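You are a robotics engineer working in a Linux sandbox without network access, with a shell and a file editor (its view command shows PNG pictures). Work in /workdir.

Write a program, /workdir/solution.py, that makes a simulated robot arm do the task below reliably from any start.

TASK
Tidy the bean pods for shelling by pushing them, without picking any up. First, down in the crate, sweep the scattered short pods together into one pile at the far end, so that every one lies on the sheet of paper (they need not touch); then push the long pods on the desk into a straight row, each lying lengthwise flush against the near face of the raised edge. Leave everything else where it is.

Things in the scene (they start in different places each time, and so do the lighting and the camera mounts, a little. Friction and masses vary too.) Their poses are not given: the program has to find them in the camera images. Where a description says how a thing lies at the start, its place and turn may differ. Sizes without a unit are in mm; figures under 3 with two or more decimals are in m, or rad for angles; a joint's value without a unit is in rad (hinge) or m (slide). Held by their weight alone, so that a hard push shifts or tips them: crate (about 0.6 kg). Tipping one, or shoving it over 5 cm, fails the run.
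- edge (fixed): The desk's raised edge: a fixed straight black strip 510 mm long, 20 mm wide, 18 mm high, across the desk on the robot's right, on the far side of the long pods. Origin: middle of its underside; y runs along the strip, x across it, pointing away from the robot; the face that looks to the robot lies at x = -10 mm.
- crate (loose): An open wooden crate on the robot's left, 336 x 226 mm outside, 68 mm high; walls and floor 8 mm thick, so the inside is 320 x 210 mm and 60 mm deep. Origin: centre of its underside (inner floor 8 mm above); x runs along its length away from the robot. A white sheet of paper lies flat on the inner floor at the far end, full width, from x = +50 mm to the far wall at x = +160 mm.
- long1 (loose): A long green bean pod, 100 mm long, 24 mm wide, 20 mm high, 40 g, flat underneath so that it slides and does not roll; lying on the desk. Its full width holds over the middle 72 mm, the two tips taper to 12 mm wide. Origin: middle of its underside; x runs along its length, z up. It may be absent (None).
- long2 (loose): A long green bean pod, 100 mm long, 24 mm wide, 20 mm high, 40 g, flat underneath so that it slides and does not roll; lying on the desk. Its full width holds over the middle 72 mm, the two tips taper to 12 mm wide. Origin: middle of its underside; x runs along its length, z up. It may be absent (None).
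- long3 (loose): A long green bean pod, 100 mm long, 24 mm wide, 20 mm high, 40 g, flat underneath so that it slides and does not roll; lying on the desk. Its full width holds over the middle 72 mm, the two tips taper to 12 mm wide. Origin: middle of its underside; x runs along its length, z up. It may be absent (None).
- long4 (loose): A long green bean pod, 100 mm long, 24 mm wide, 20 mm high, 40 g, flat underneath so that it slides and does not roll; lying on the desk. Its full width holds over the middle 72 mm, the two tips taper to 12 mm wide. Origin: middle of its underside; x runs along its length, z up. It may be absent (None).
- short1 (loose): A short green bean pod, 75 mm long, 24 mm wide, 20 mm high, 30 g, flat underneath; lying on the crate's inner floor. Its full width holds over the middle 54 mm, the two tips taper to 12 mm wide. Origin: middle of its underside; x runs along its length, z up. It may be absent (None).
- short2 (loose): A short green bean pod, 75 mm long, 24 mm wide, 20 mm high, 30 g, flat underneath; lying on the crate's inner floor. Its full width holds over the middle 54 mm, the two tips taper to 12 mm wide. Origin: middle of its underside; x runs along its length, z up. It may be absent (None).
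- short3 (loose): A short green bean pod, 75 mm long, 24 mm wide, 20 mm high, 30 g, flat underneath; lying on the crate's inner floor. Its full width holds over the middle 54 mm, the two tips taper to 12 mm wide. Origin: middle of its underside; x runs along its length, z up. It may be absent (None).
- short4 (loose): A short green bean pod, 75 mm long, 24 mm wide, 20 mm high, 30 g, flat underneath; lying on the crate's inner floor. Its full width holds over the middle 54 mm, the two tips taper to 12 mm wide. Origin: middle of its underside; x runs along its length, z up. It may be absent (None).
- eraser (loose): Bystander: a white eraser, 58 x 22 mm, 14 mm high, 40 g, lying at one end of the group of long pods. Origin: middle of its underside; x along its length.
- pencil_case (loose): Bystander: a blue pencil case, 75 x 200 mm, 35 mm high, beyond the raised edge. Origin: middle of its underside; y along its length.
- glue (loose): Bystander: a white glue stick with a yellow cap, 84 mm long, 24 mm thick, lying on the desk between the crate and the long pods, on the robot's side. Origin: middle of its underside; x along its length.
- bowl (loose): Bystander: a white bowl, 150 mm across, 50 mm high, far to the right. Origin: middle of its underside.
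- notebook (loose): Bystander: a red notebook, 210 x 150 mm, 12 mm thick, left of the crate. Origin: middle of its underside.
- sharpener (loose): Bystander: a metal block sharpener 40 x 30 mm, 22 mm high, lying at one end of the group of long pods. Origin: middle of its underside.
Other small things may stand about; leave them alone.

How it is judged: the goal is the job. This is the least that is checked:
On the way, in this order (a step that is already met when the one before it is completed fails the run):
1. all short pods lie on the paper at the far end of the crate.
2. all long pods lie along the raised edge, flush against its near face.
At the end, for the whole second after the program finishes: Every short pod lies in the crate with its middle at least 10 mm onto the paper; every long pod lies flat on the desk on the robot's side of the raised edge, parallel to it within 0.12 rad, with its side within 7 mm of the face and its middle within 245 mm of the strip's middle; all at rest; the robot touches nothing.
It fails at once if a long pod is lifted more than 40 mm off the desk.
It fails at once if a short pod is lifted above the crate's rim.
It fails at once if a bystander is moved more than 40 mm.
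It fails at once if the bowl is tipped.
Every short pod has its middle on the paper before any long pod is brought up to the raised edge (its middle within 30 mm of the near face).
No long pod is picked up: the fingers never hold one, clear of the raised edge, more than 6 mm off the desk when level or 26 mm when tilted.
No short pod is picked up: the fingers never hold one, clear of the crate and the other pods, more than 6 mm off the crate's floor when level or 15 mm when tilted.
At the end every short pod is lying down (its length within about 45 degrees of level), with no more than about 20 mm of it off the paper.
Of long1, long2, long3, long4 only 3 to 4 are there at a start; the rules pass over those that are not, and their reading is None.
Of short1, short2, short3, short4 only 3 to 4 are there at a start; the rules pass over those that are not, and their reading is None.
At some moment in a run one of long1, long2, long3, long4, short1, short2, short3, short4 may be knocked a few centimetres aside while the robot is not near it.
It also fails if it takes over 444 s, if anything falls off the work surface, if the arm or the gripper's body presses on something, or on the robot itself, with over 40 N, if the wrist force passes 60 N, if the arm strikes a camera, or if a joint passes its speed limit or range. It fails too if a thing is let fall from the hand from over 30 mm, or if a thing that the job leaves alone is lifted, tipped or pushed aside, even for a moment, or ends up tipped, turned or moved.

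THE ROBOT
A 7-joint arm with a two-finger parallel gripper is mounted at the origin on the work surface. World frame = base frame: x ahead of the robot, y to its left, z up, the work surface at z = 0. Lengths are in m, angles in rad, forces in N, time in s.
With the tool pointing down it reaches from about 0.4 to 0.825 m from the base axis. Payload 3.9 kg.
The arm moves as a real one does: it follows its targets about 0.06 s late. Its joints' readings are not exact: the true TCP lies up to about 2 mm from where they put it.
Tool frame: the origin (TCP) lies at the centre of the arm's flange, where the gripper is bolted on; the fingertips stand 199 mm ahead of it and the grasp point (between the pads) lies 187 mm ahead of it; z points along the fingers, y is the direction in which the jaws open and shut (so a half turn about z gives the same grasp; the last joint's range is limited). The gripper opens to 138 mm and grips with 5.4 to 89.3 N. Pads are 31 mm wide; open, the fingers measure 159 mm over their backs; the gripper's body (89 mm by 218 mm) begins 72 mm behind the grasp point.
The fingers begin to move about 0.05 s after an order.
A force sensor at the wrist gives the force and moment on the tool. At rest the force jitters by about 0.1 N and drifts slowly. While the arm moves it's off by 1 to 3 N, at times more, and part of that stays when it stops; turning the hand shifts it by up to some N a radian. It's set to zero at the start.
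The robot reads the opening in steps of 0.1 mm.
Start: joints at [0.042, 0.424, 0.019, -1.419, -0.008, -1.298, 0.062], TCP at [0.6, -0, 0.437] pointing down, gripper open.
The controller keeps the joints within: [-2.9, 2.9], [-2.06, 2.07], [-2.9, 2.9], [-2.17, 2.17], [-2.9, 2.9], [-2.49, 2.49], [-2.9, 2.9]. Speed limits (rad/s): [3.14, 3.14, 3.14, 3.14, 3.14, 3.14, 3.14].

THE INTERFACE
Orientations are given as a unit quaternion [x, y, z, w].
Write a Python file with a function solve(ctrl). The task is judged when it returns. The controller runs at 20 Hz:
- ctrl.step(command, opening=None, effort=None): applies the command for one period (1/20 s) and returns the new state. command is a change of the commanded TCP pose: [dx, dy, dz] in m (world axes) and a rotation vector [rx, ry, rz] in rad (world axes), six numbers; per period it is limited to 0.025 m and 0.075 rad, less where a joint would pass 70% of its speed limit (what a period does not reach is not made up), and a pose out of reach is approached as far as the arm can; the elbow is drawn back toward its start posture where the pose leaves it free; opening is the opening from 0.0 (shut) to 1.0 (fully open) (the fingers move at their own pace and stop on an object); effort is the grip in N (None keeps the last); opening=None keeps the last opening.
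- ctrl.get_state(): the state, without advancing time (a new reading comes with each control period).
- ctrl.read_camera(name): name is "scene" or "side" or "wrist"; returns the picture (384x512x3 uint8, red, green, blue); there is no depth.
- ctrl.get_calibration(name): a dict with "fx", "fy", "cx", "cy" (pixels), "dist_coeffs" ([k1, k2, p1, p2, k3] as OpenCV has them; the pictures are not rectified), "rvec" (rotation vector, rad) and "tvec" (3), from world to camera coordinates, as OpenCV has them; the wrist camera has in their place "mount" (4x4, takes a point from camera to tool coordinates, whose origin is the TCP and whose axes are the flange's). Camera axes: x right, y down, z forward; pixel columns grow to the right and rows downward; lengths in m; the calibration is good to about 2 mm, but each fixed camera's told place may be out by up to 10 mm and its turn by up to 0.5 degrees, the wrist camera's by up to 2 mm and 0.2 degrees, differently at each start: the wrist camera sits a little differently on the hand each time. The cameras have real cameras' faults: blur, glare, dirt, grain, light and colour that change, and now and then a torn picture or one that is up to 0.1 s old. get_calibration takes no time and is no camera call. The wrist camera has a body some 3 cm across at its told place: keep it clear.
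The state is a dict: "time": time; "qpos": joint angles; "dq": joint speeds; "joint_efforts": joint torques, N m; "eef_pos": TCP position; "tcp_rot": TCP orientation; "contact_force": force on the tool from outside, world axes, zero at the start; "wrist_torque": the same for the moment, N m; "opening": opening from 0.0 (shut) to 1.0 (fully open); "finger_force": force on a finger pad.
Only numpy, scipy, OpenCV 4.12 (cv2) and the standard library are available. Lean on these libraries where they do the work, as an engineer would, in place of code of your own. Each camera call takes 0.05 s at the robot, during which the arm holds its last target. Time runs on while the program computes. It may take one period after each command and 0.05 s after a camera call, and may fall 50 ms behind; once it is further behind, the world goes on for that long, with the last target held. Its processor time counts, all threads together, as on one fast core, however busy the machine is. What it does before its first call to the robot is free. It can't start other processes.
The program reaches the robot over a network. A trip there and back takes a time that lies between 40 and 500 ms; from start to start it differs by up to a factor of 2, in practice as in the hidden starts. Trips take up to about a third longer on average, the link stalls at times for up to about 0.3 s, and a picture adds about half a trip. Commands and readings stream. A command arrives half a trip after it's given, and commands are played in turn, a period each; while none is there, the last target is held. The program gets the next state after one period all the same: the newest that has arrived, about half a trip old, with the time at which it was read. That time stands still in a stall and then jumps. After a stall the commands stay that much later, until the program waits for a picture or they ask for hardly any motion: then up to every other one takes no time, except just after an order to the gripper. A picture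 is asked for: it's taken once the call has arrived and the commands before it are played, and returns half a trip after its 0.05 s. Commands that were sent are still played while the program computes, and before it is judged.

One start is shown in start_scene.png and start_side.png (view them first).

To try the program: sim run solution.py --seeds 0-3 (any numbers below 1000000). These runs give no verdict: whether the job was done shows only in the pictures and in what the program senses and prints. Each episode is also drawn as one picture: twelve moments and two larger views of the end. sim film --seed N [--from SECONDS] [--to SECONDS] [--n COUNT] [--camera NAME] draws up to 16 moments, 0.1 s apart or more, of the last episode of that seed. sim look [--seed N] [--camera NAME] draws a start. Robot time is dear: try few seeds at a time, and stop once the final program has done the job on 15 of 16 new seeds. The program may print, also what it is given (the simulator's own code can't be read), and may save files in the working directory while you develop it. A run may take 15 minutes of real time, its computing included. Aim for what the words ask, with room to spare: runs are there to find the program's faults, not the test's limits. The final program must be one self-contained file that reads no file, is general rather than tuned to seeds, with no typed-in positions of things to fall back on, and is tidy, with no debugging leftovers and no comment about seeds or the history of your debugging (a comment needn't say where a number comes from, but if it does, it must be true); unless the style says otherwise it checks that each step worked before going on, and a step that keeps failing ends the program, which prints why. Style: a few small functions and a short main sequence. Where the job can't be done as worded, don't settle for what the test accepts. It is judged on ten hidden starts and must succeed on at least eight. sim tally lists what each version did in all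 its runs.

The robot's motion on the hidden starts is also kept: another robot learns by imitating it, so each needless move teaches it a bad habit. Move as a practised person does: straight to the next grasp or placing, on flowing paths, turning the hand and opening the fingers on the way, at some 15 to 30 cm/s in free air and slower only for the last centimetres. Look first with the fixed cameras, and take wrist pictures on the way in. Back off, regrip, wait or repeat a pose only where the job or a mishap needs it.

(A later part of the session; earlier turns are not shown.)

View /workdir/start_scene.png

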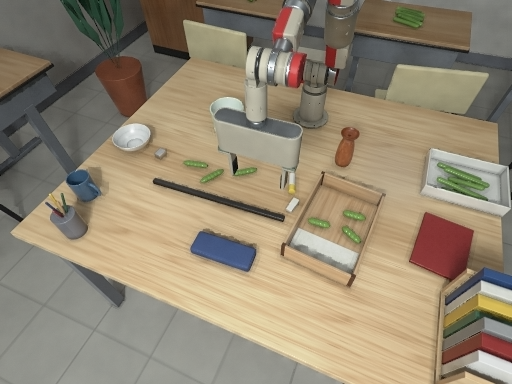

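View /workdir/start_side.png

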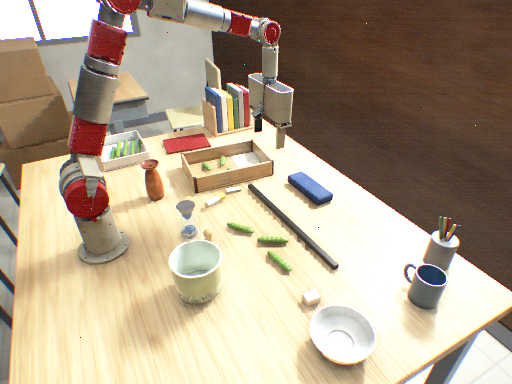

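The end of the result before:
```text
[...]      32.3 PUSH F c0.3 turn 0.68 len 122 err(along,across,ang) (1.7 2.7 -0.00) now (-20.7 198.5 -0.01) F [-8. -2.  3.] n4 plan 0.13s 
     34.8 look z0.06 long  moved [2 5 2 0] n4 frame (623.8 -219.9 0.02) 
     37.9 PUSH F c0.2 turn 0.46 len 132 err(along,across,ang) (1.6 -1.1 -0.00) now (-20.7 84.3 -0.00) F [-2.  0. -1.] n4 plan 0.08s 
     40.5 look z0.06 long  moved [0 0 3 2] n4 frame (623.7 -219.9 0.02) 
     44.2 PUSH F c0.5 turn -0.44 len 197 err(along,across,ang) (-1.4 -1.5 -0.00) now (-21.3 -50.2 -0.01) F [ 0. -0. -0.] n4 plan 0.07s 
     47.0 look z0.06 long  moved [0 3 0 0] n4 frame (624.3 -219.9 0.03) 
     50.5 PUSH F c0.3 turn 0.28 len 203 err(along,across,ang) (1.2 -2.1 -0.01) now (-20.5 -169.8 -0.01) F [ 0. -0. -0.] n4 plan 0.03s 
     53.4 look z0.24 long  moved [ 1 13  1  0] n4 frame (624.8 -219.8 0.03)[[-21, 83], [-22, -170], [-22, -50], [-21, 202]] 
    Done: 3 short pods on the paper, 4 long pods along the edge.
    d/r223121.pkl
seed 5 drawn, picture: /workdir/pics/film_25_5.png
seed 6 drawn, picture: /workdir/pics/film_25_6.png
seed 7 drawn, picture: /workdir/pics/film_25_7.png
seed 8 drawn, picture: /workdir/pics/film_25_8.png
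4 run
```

```bash
cd /workdir; cat > diff.py <<'E'
import pickle,sys,cv2,numpy as np
I=[]
for f in sys.argv[1:]:
    D=pickle.load(open(f,'rb'));S=[p[1] for p in D['pics'] if p[0]=='scene']
    a,b=[cv2.resize(x[95:305,95:415],None,fx=1.55,fy=1.55,interpolation=cv2.INTER_CUBIC) for x in(S[0],S[-1])]
    g=[np.float32(x[...,2])/np.median(x[...,2])*130 for x in(a,b)]
    I.append(np.hstack([np.dstack([g[0],g[1],g[1]]).clip(0,255).astype('u1'),b]))
I+=[0*I[0]]*(len(I)%2)
cv2.imwrite('c.png',np.vstack([np.hstack(I[i:i+2]) for i in range(0,len(I),2)])[...,::-1])
E
python3 diff.py d/r{243902,200423,217623,223121,230520,229859,184915,187094}.pkl; python3 show.py d/r217623.pkl a.png
```

View /workdir/c.png

View /workdir/a.png

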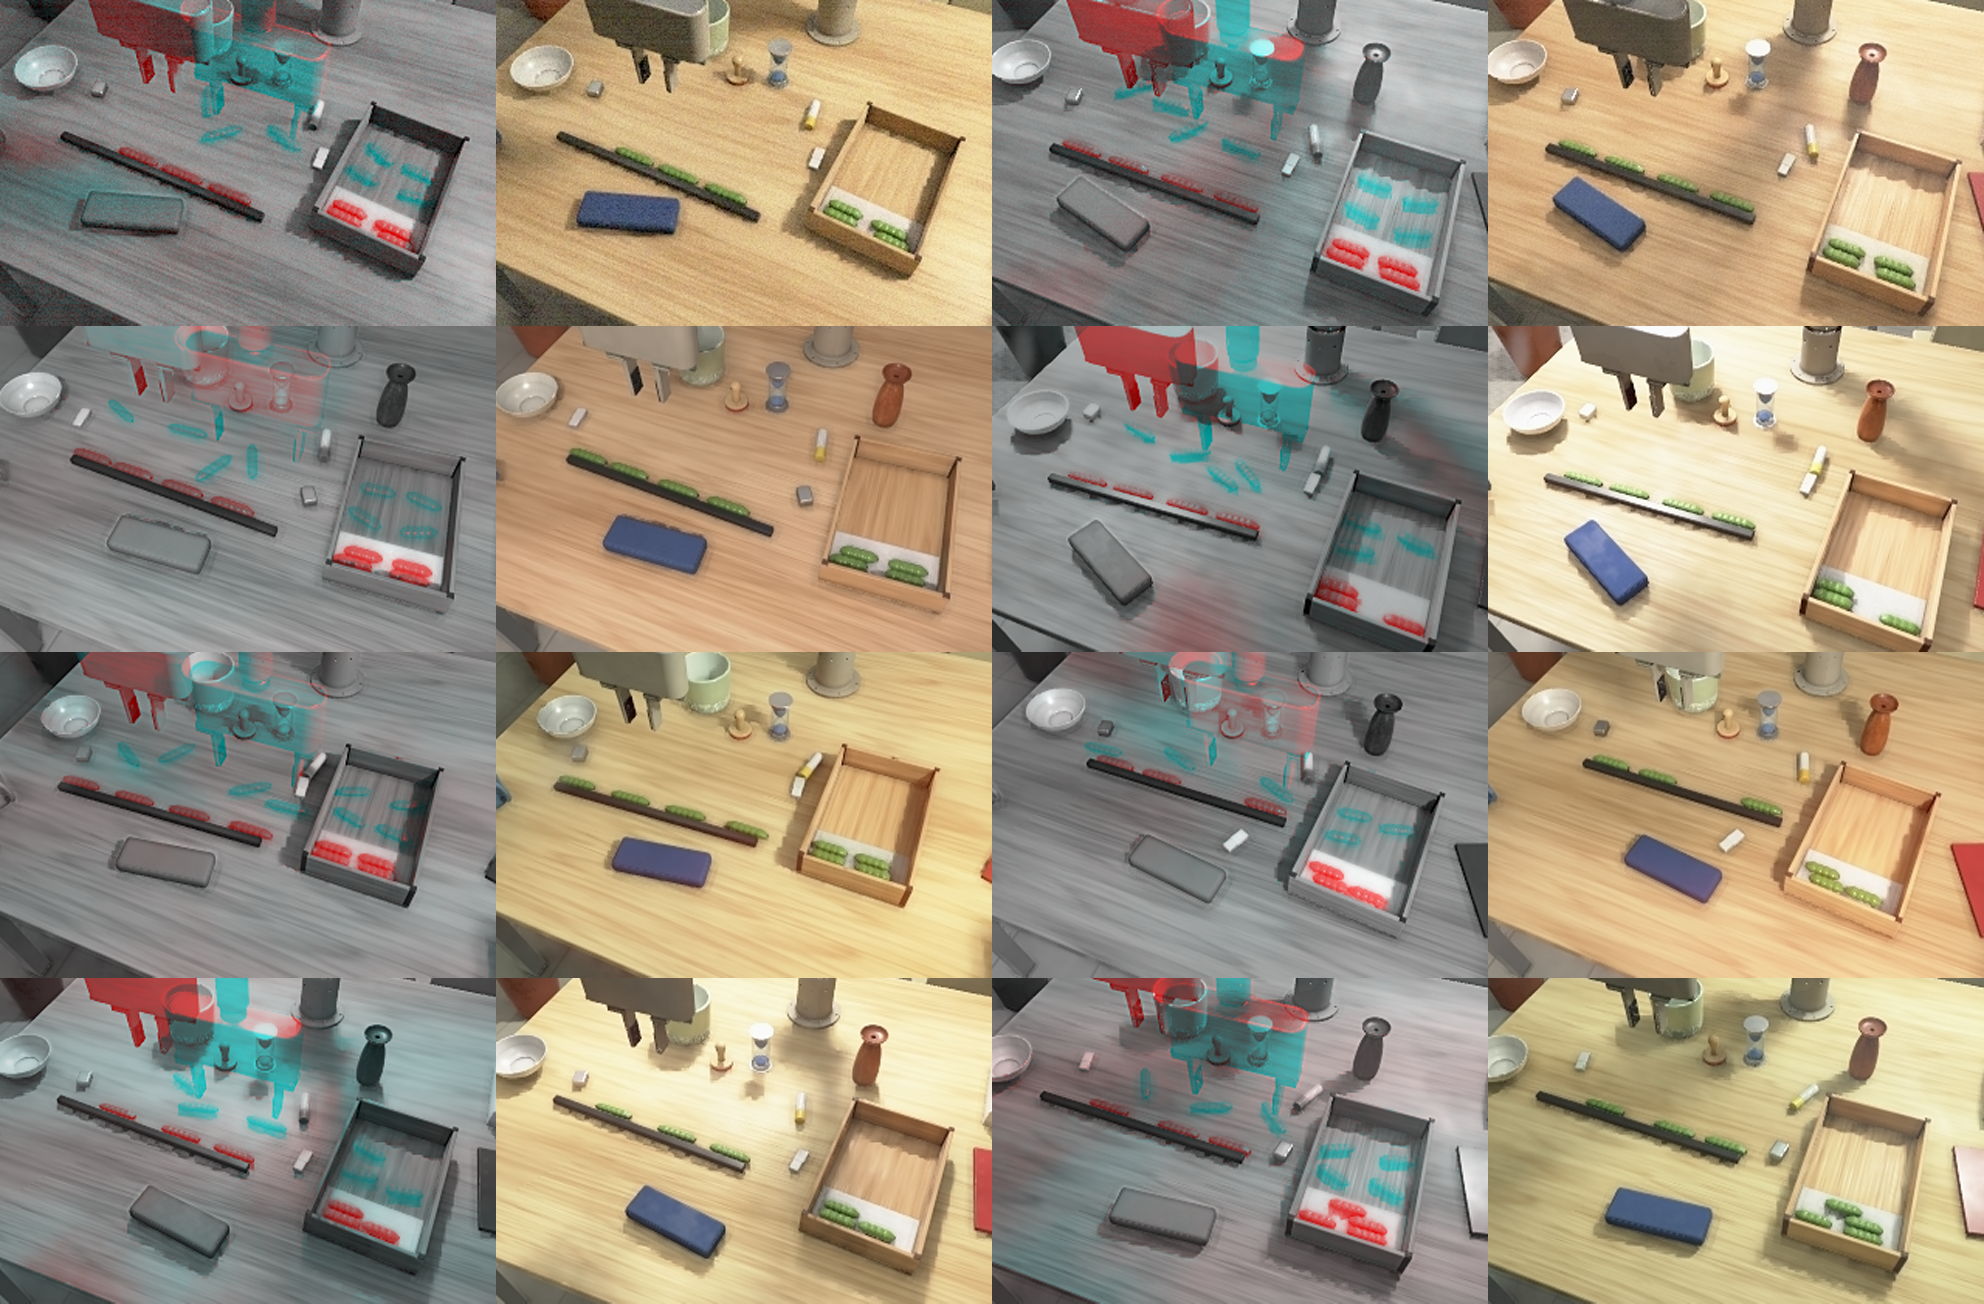

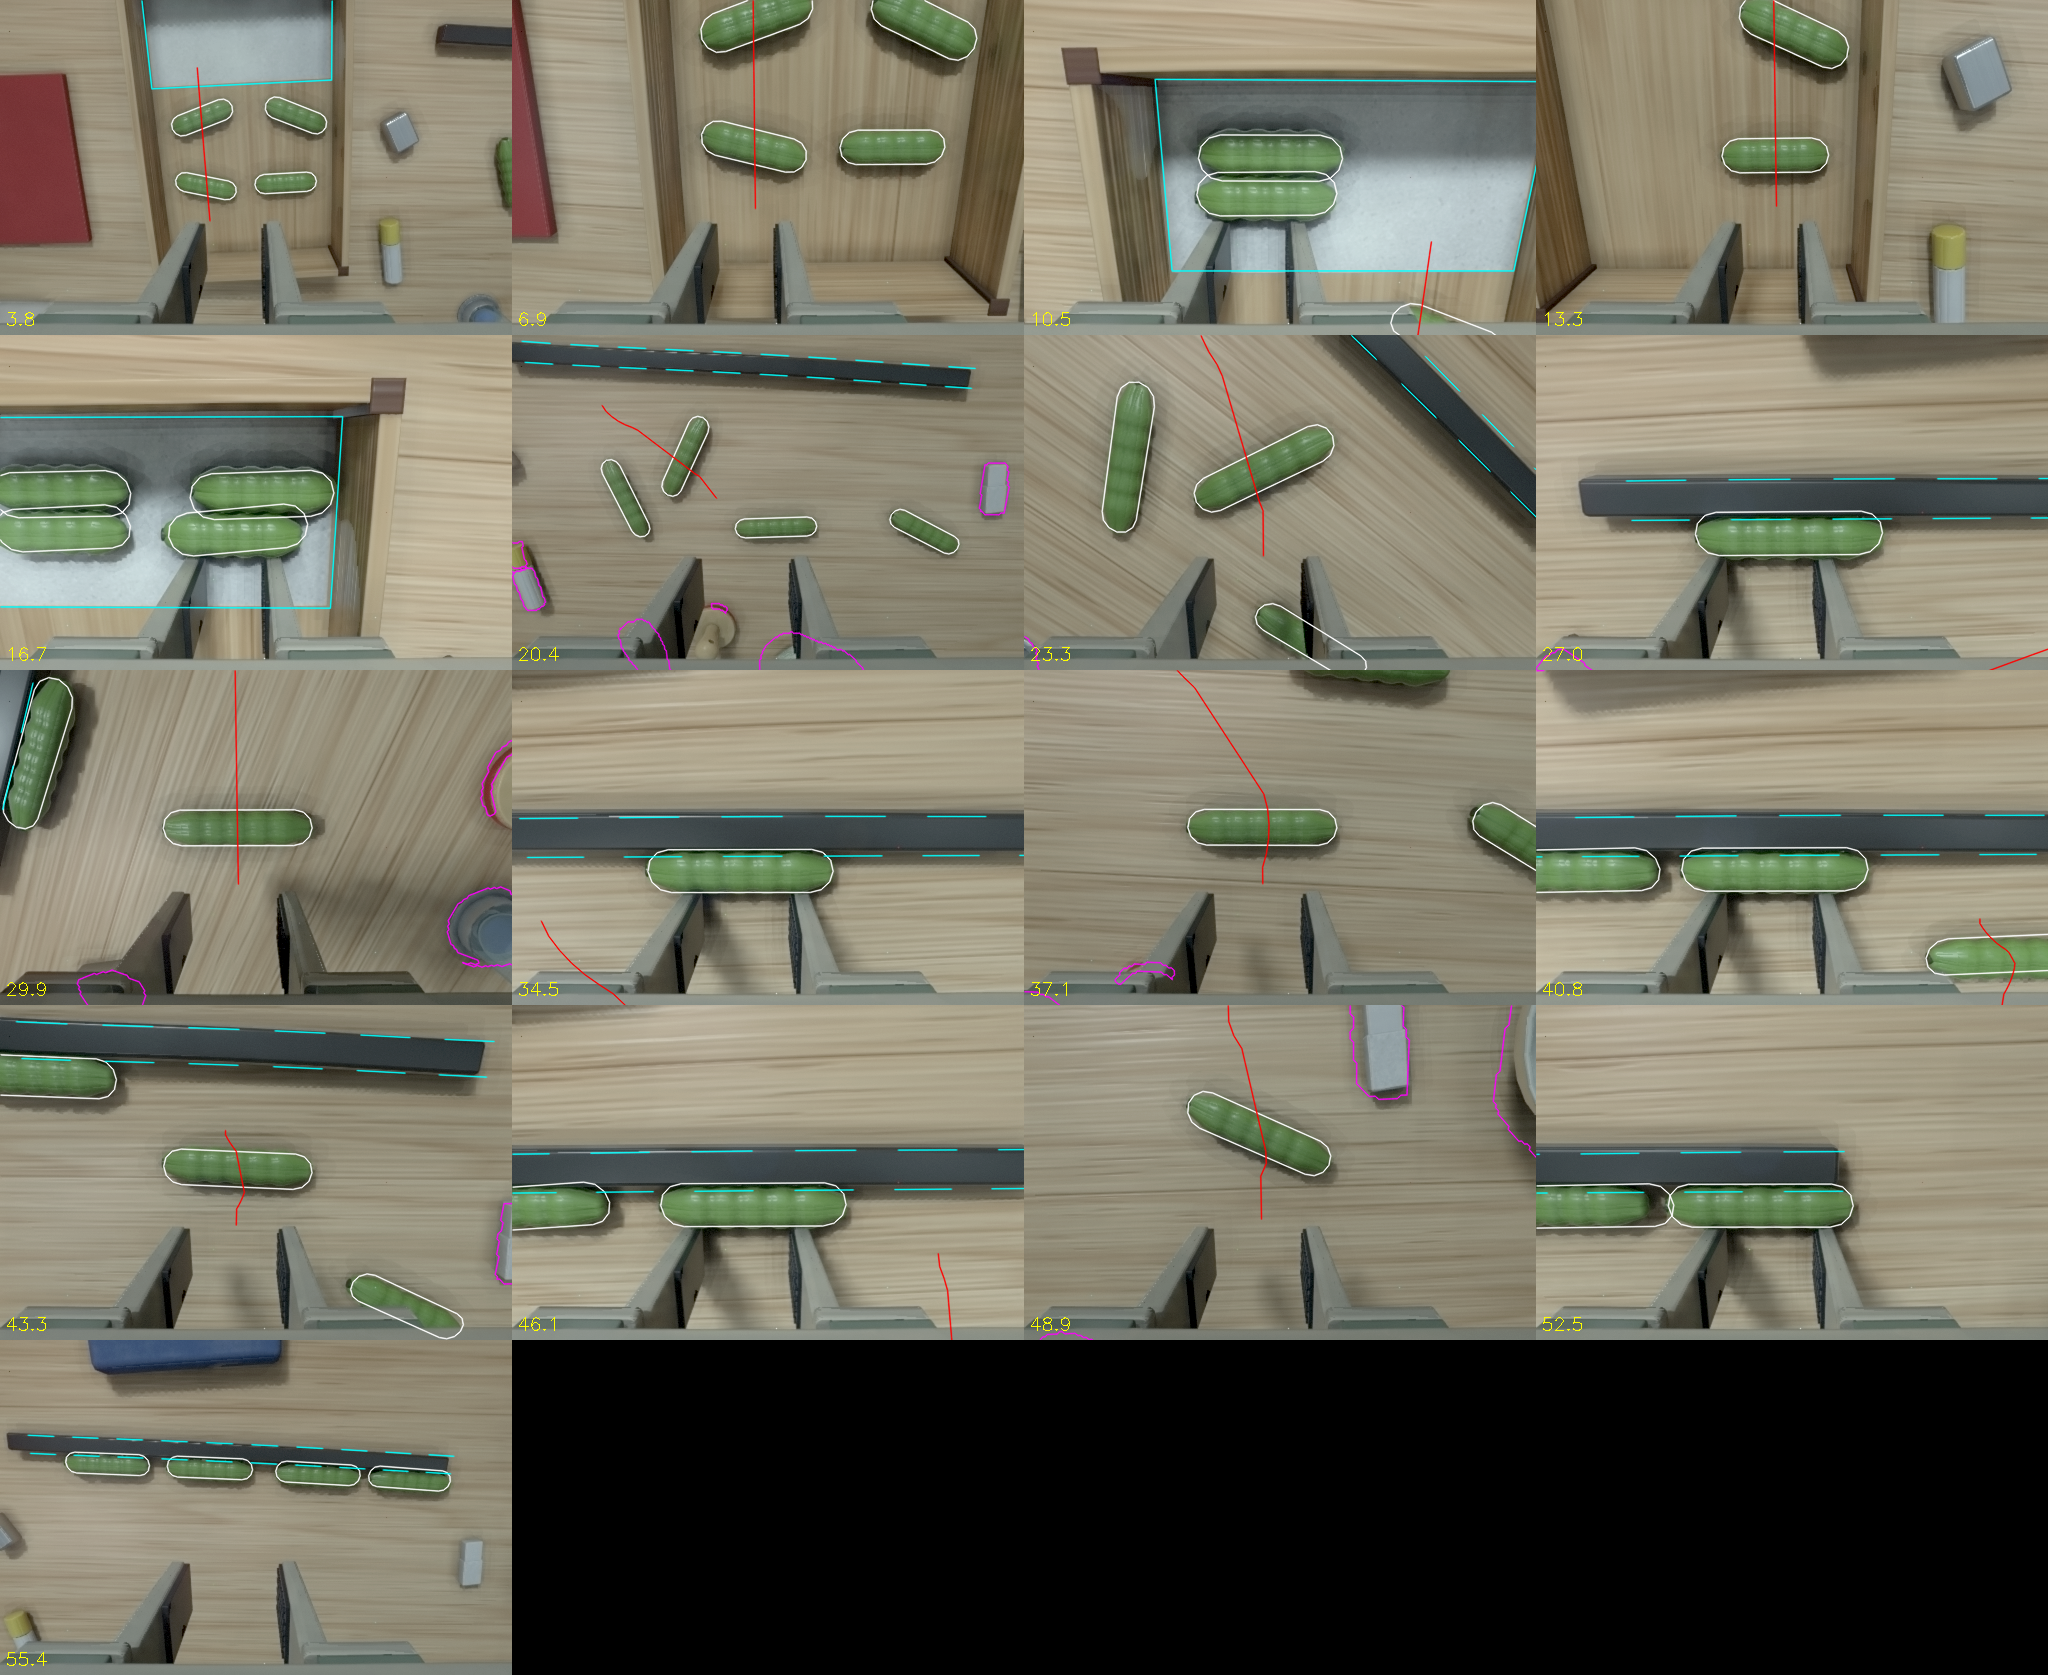

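```bash
cd /workdir; cat > tear.py <<'E'
import pickle,glob,cv2,numpy as np
R=[]
for f in glob.glob('d/[prk]*.pkl'):
    for k,(n,im,s) in enumerate(pickle.load(open(f,'rb'))['pics']):
        g=np.float32(im[:295 if n=='wrist' else 384]).mean(2);d=abs(np.diff(g,axis=0)).mean(1);r=d[2:-2]/(np.maximum(d[:-4],d[4:])*.5+.25*(d[1:-3]+d[3:-1]))
        R.append((r.max(),r.argmax()+2,f,k,n,im))
R.sort(key=lambda r:-r[0]);print(len(R),[(round(float(r[0]),2),int(r[1]),r[4]) for r in R[:24]])
cv2.imwrite('a.png',np.vstack([np.hstack([r[5] for r in R[i:i+4]]) for i in(0,4)])[...,::-1])
E
python3 tear.py
```

View /workdir/a.png

```text
266 [(6.22, 137, 'wrist'), (5.62, 266, 'wrist'), (5.57, 138, 'wrist'), (5.01, 270, 'wrist'), (4.89, 140, 'wrist'), (4.77, 138, 'wrist'), (4.44, 138, 'wrist'), (4.15, 140, 'wrist'), (4.12, 129, 'wrist'), (3.99, 136, 'wrist'), (3.85, 140, 'wrist'), (3.67, 176, 'wrist'), (3.66, 138, 'wrist'), (3.56, 124, 'wrist'), (3.52, 139, 'wrist'), (3.33, 95, 'wrist'), (3.3, 183, 'wrist'), (3.2, 270, 'wrist'), (3.19, 272, 'wrist'), (3.18, 139, 'wrist'), (3.16, 141, 'wrist'), (3.1, 178, 'wrist'), (3.06, 137, 'wrist'), (3.04, 145, 'wrist')]
```

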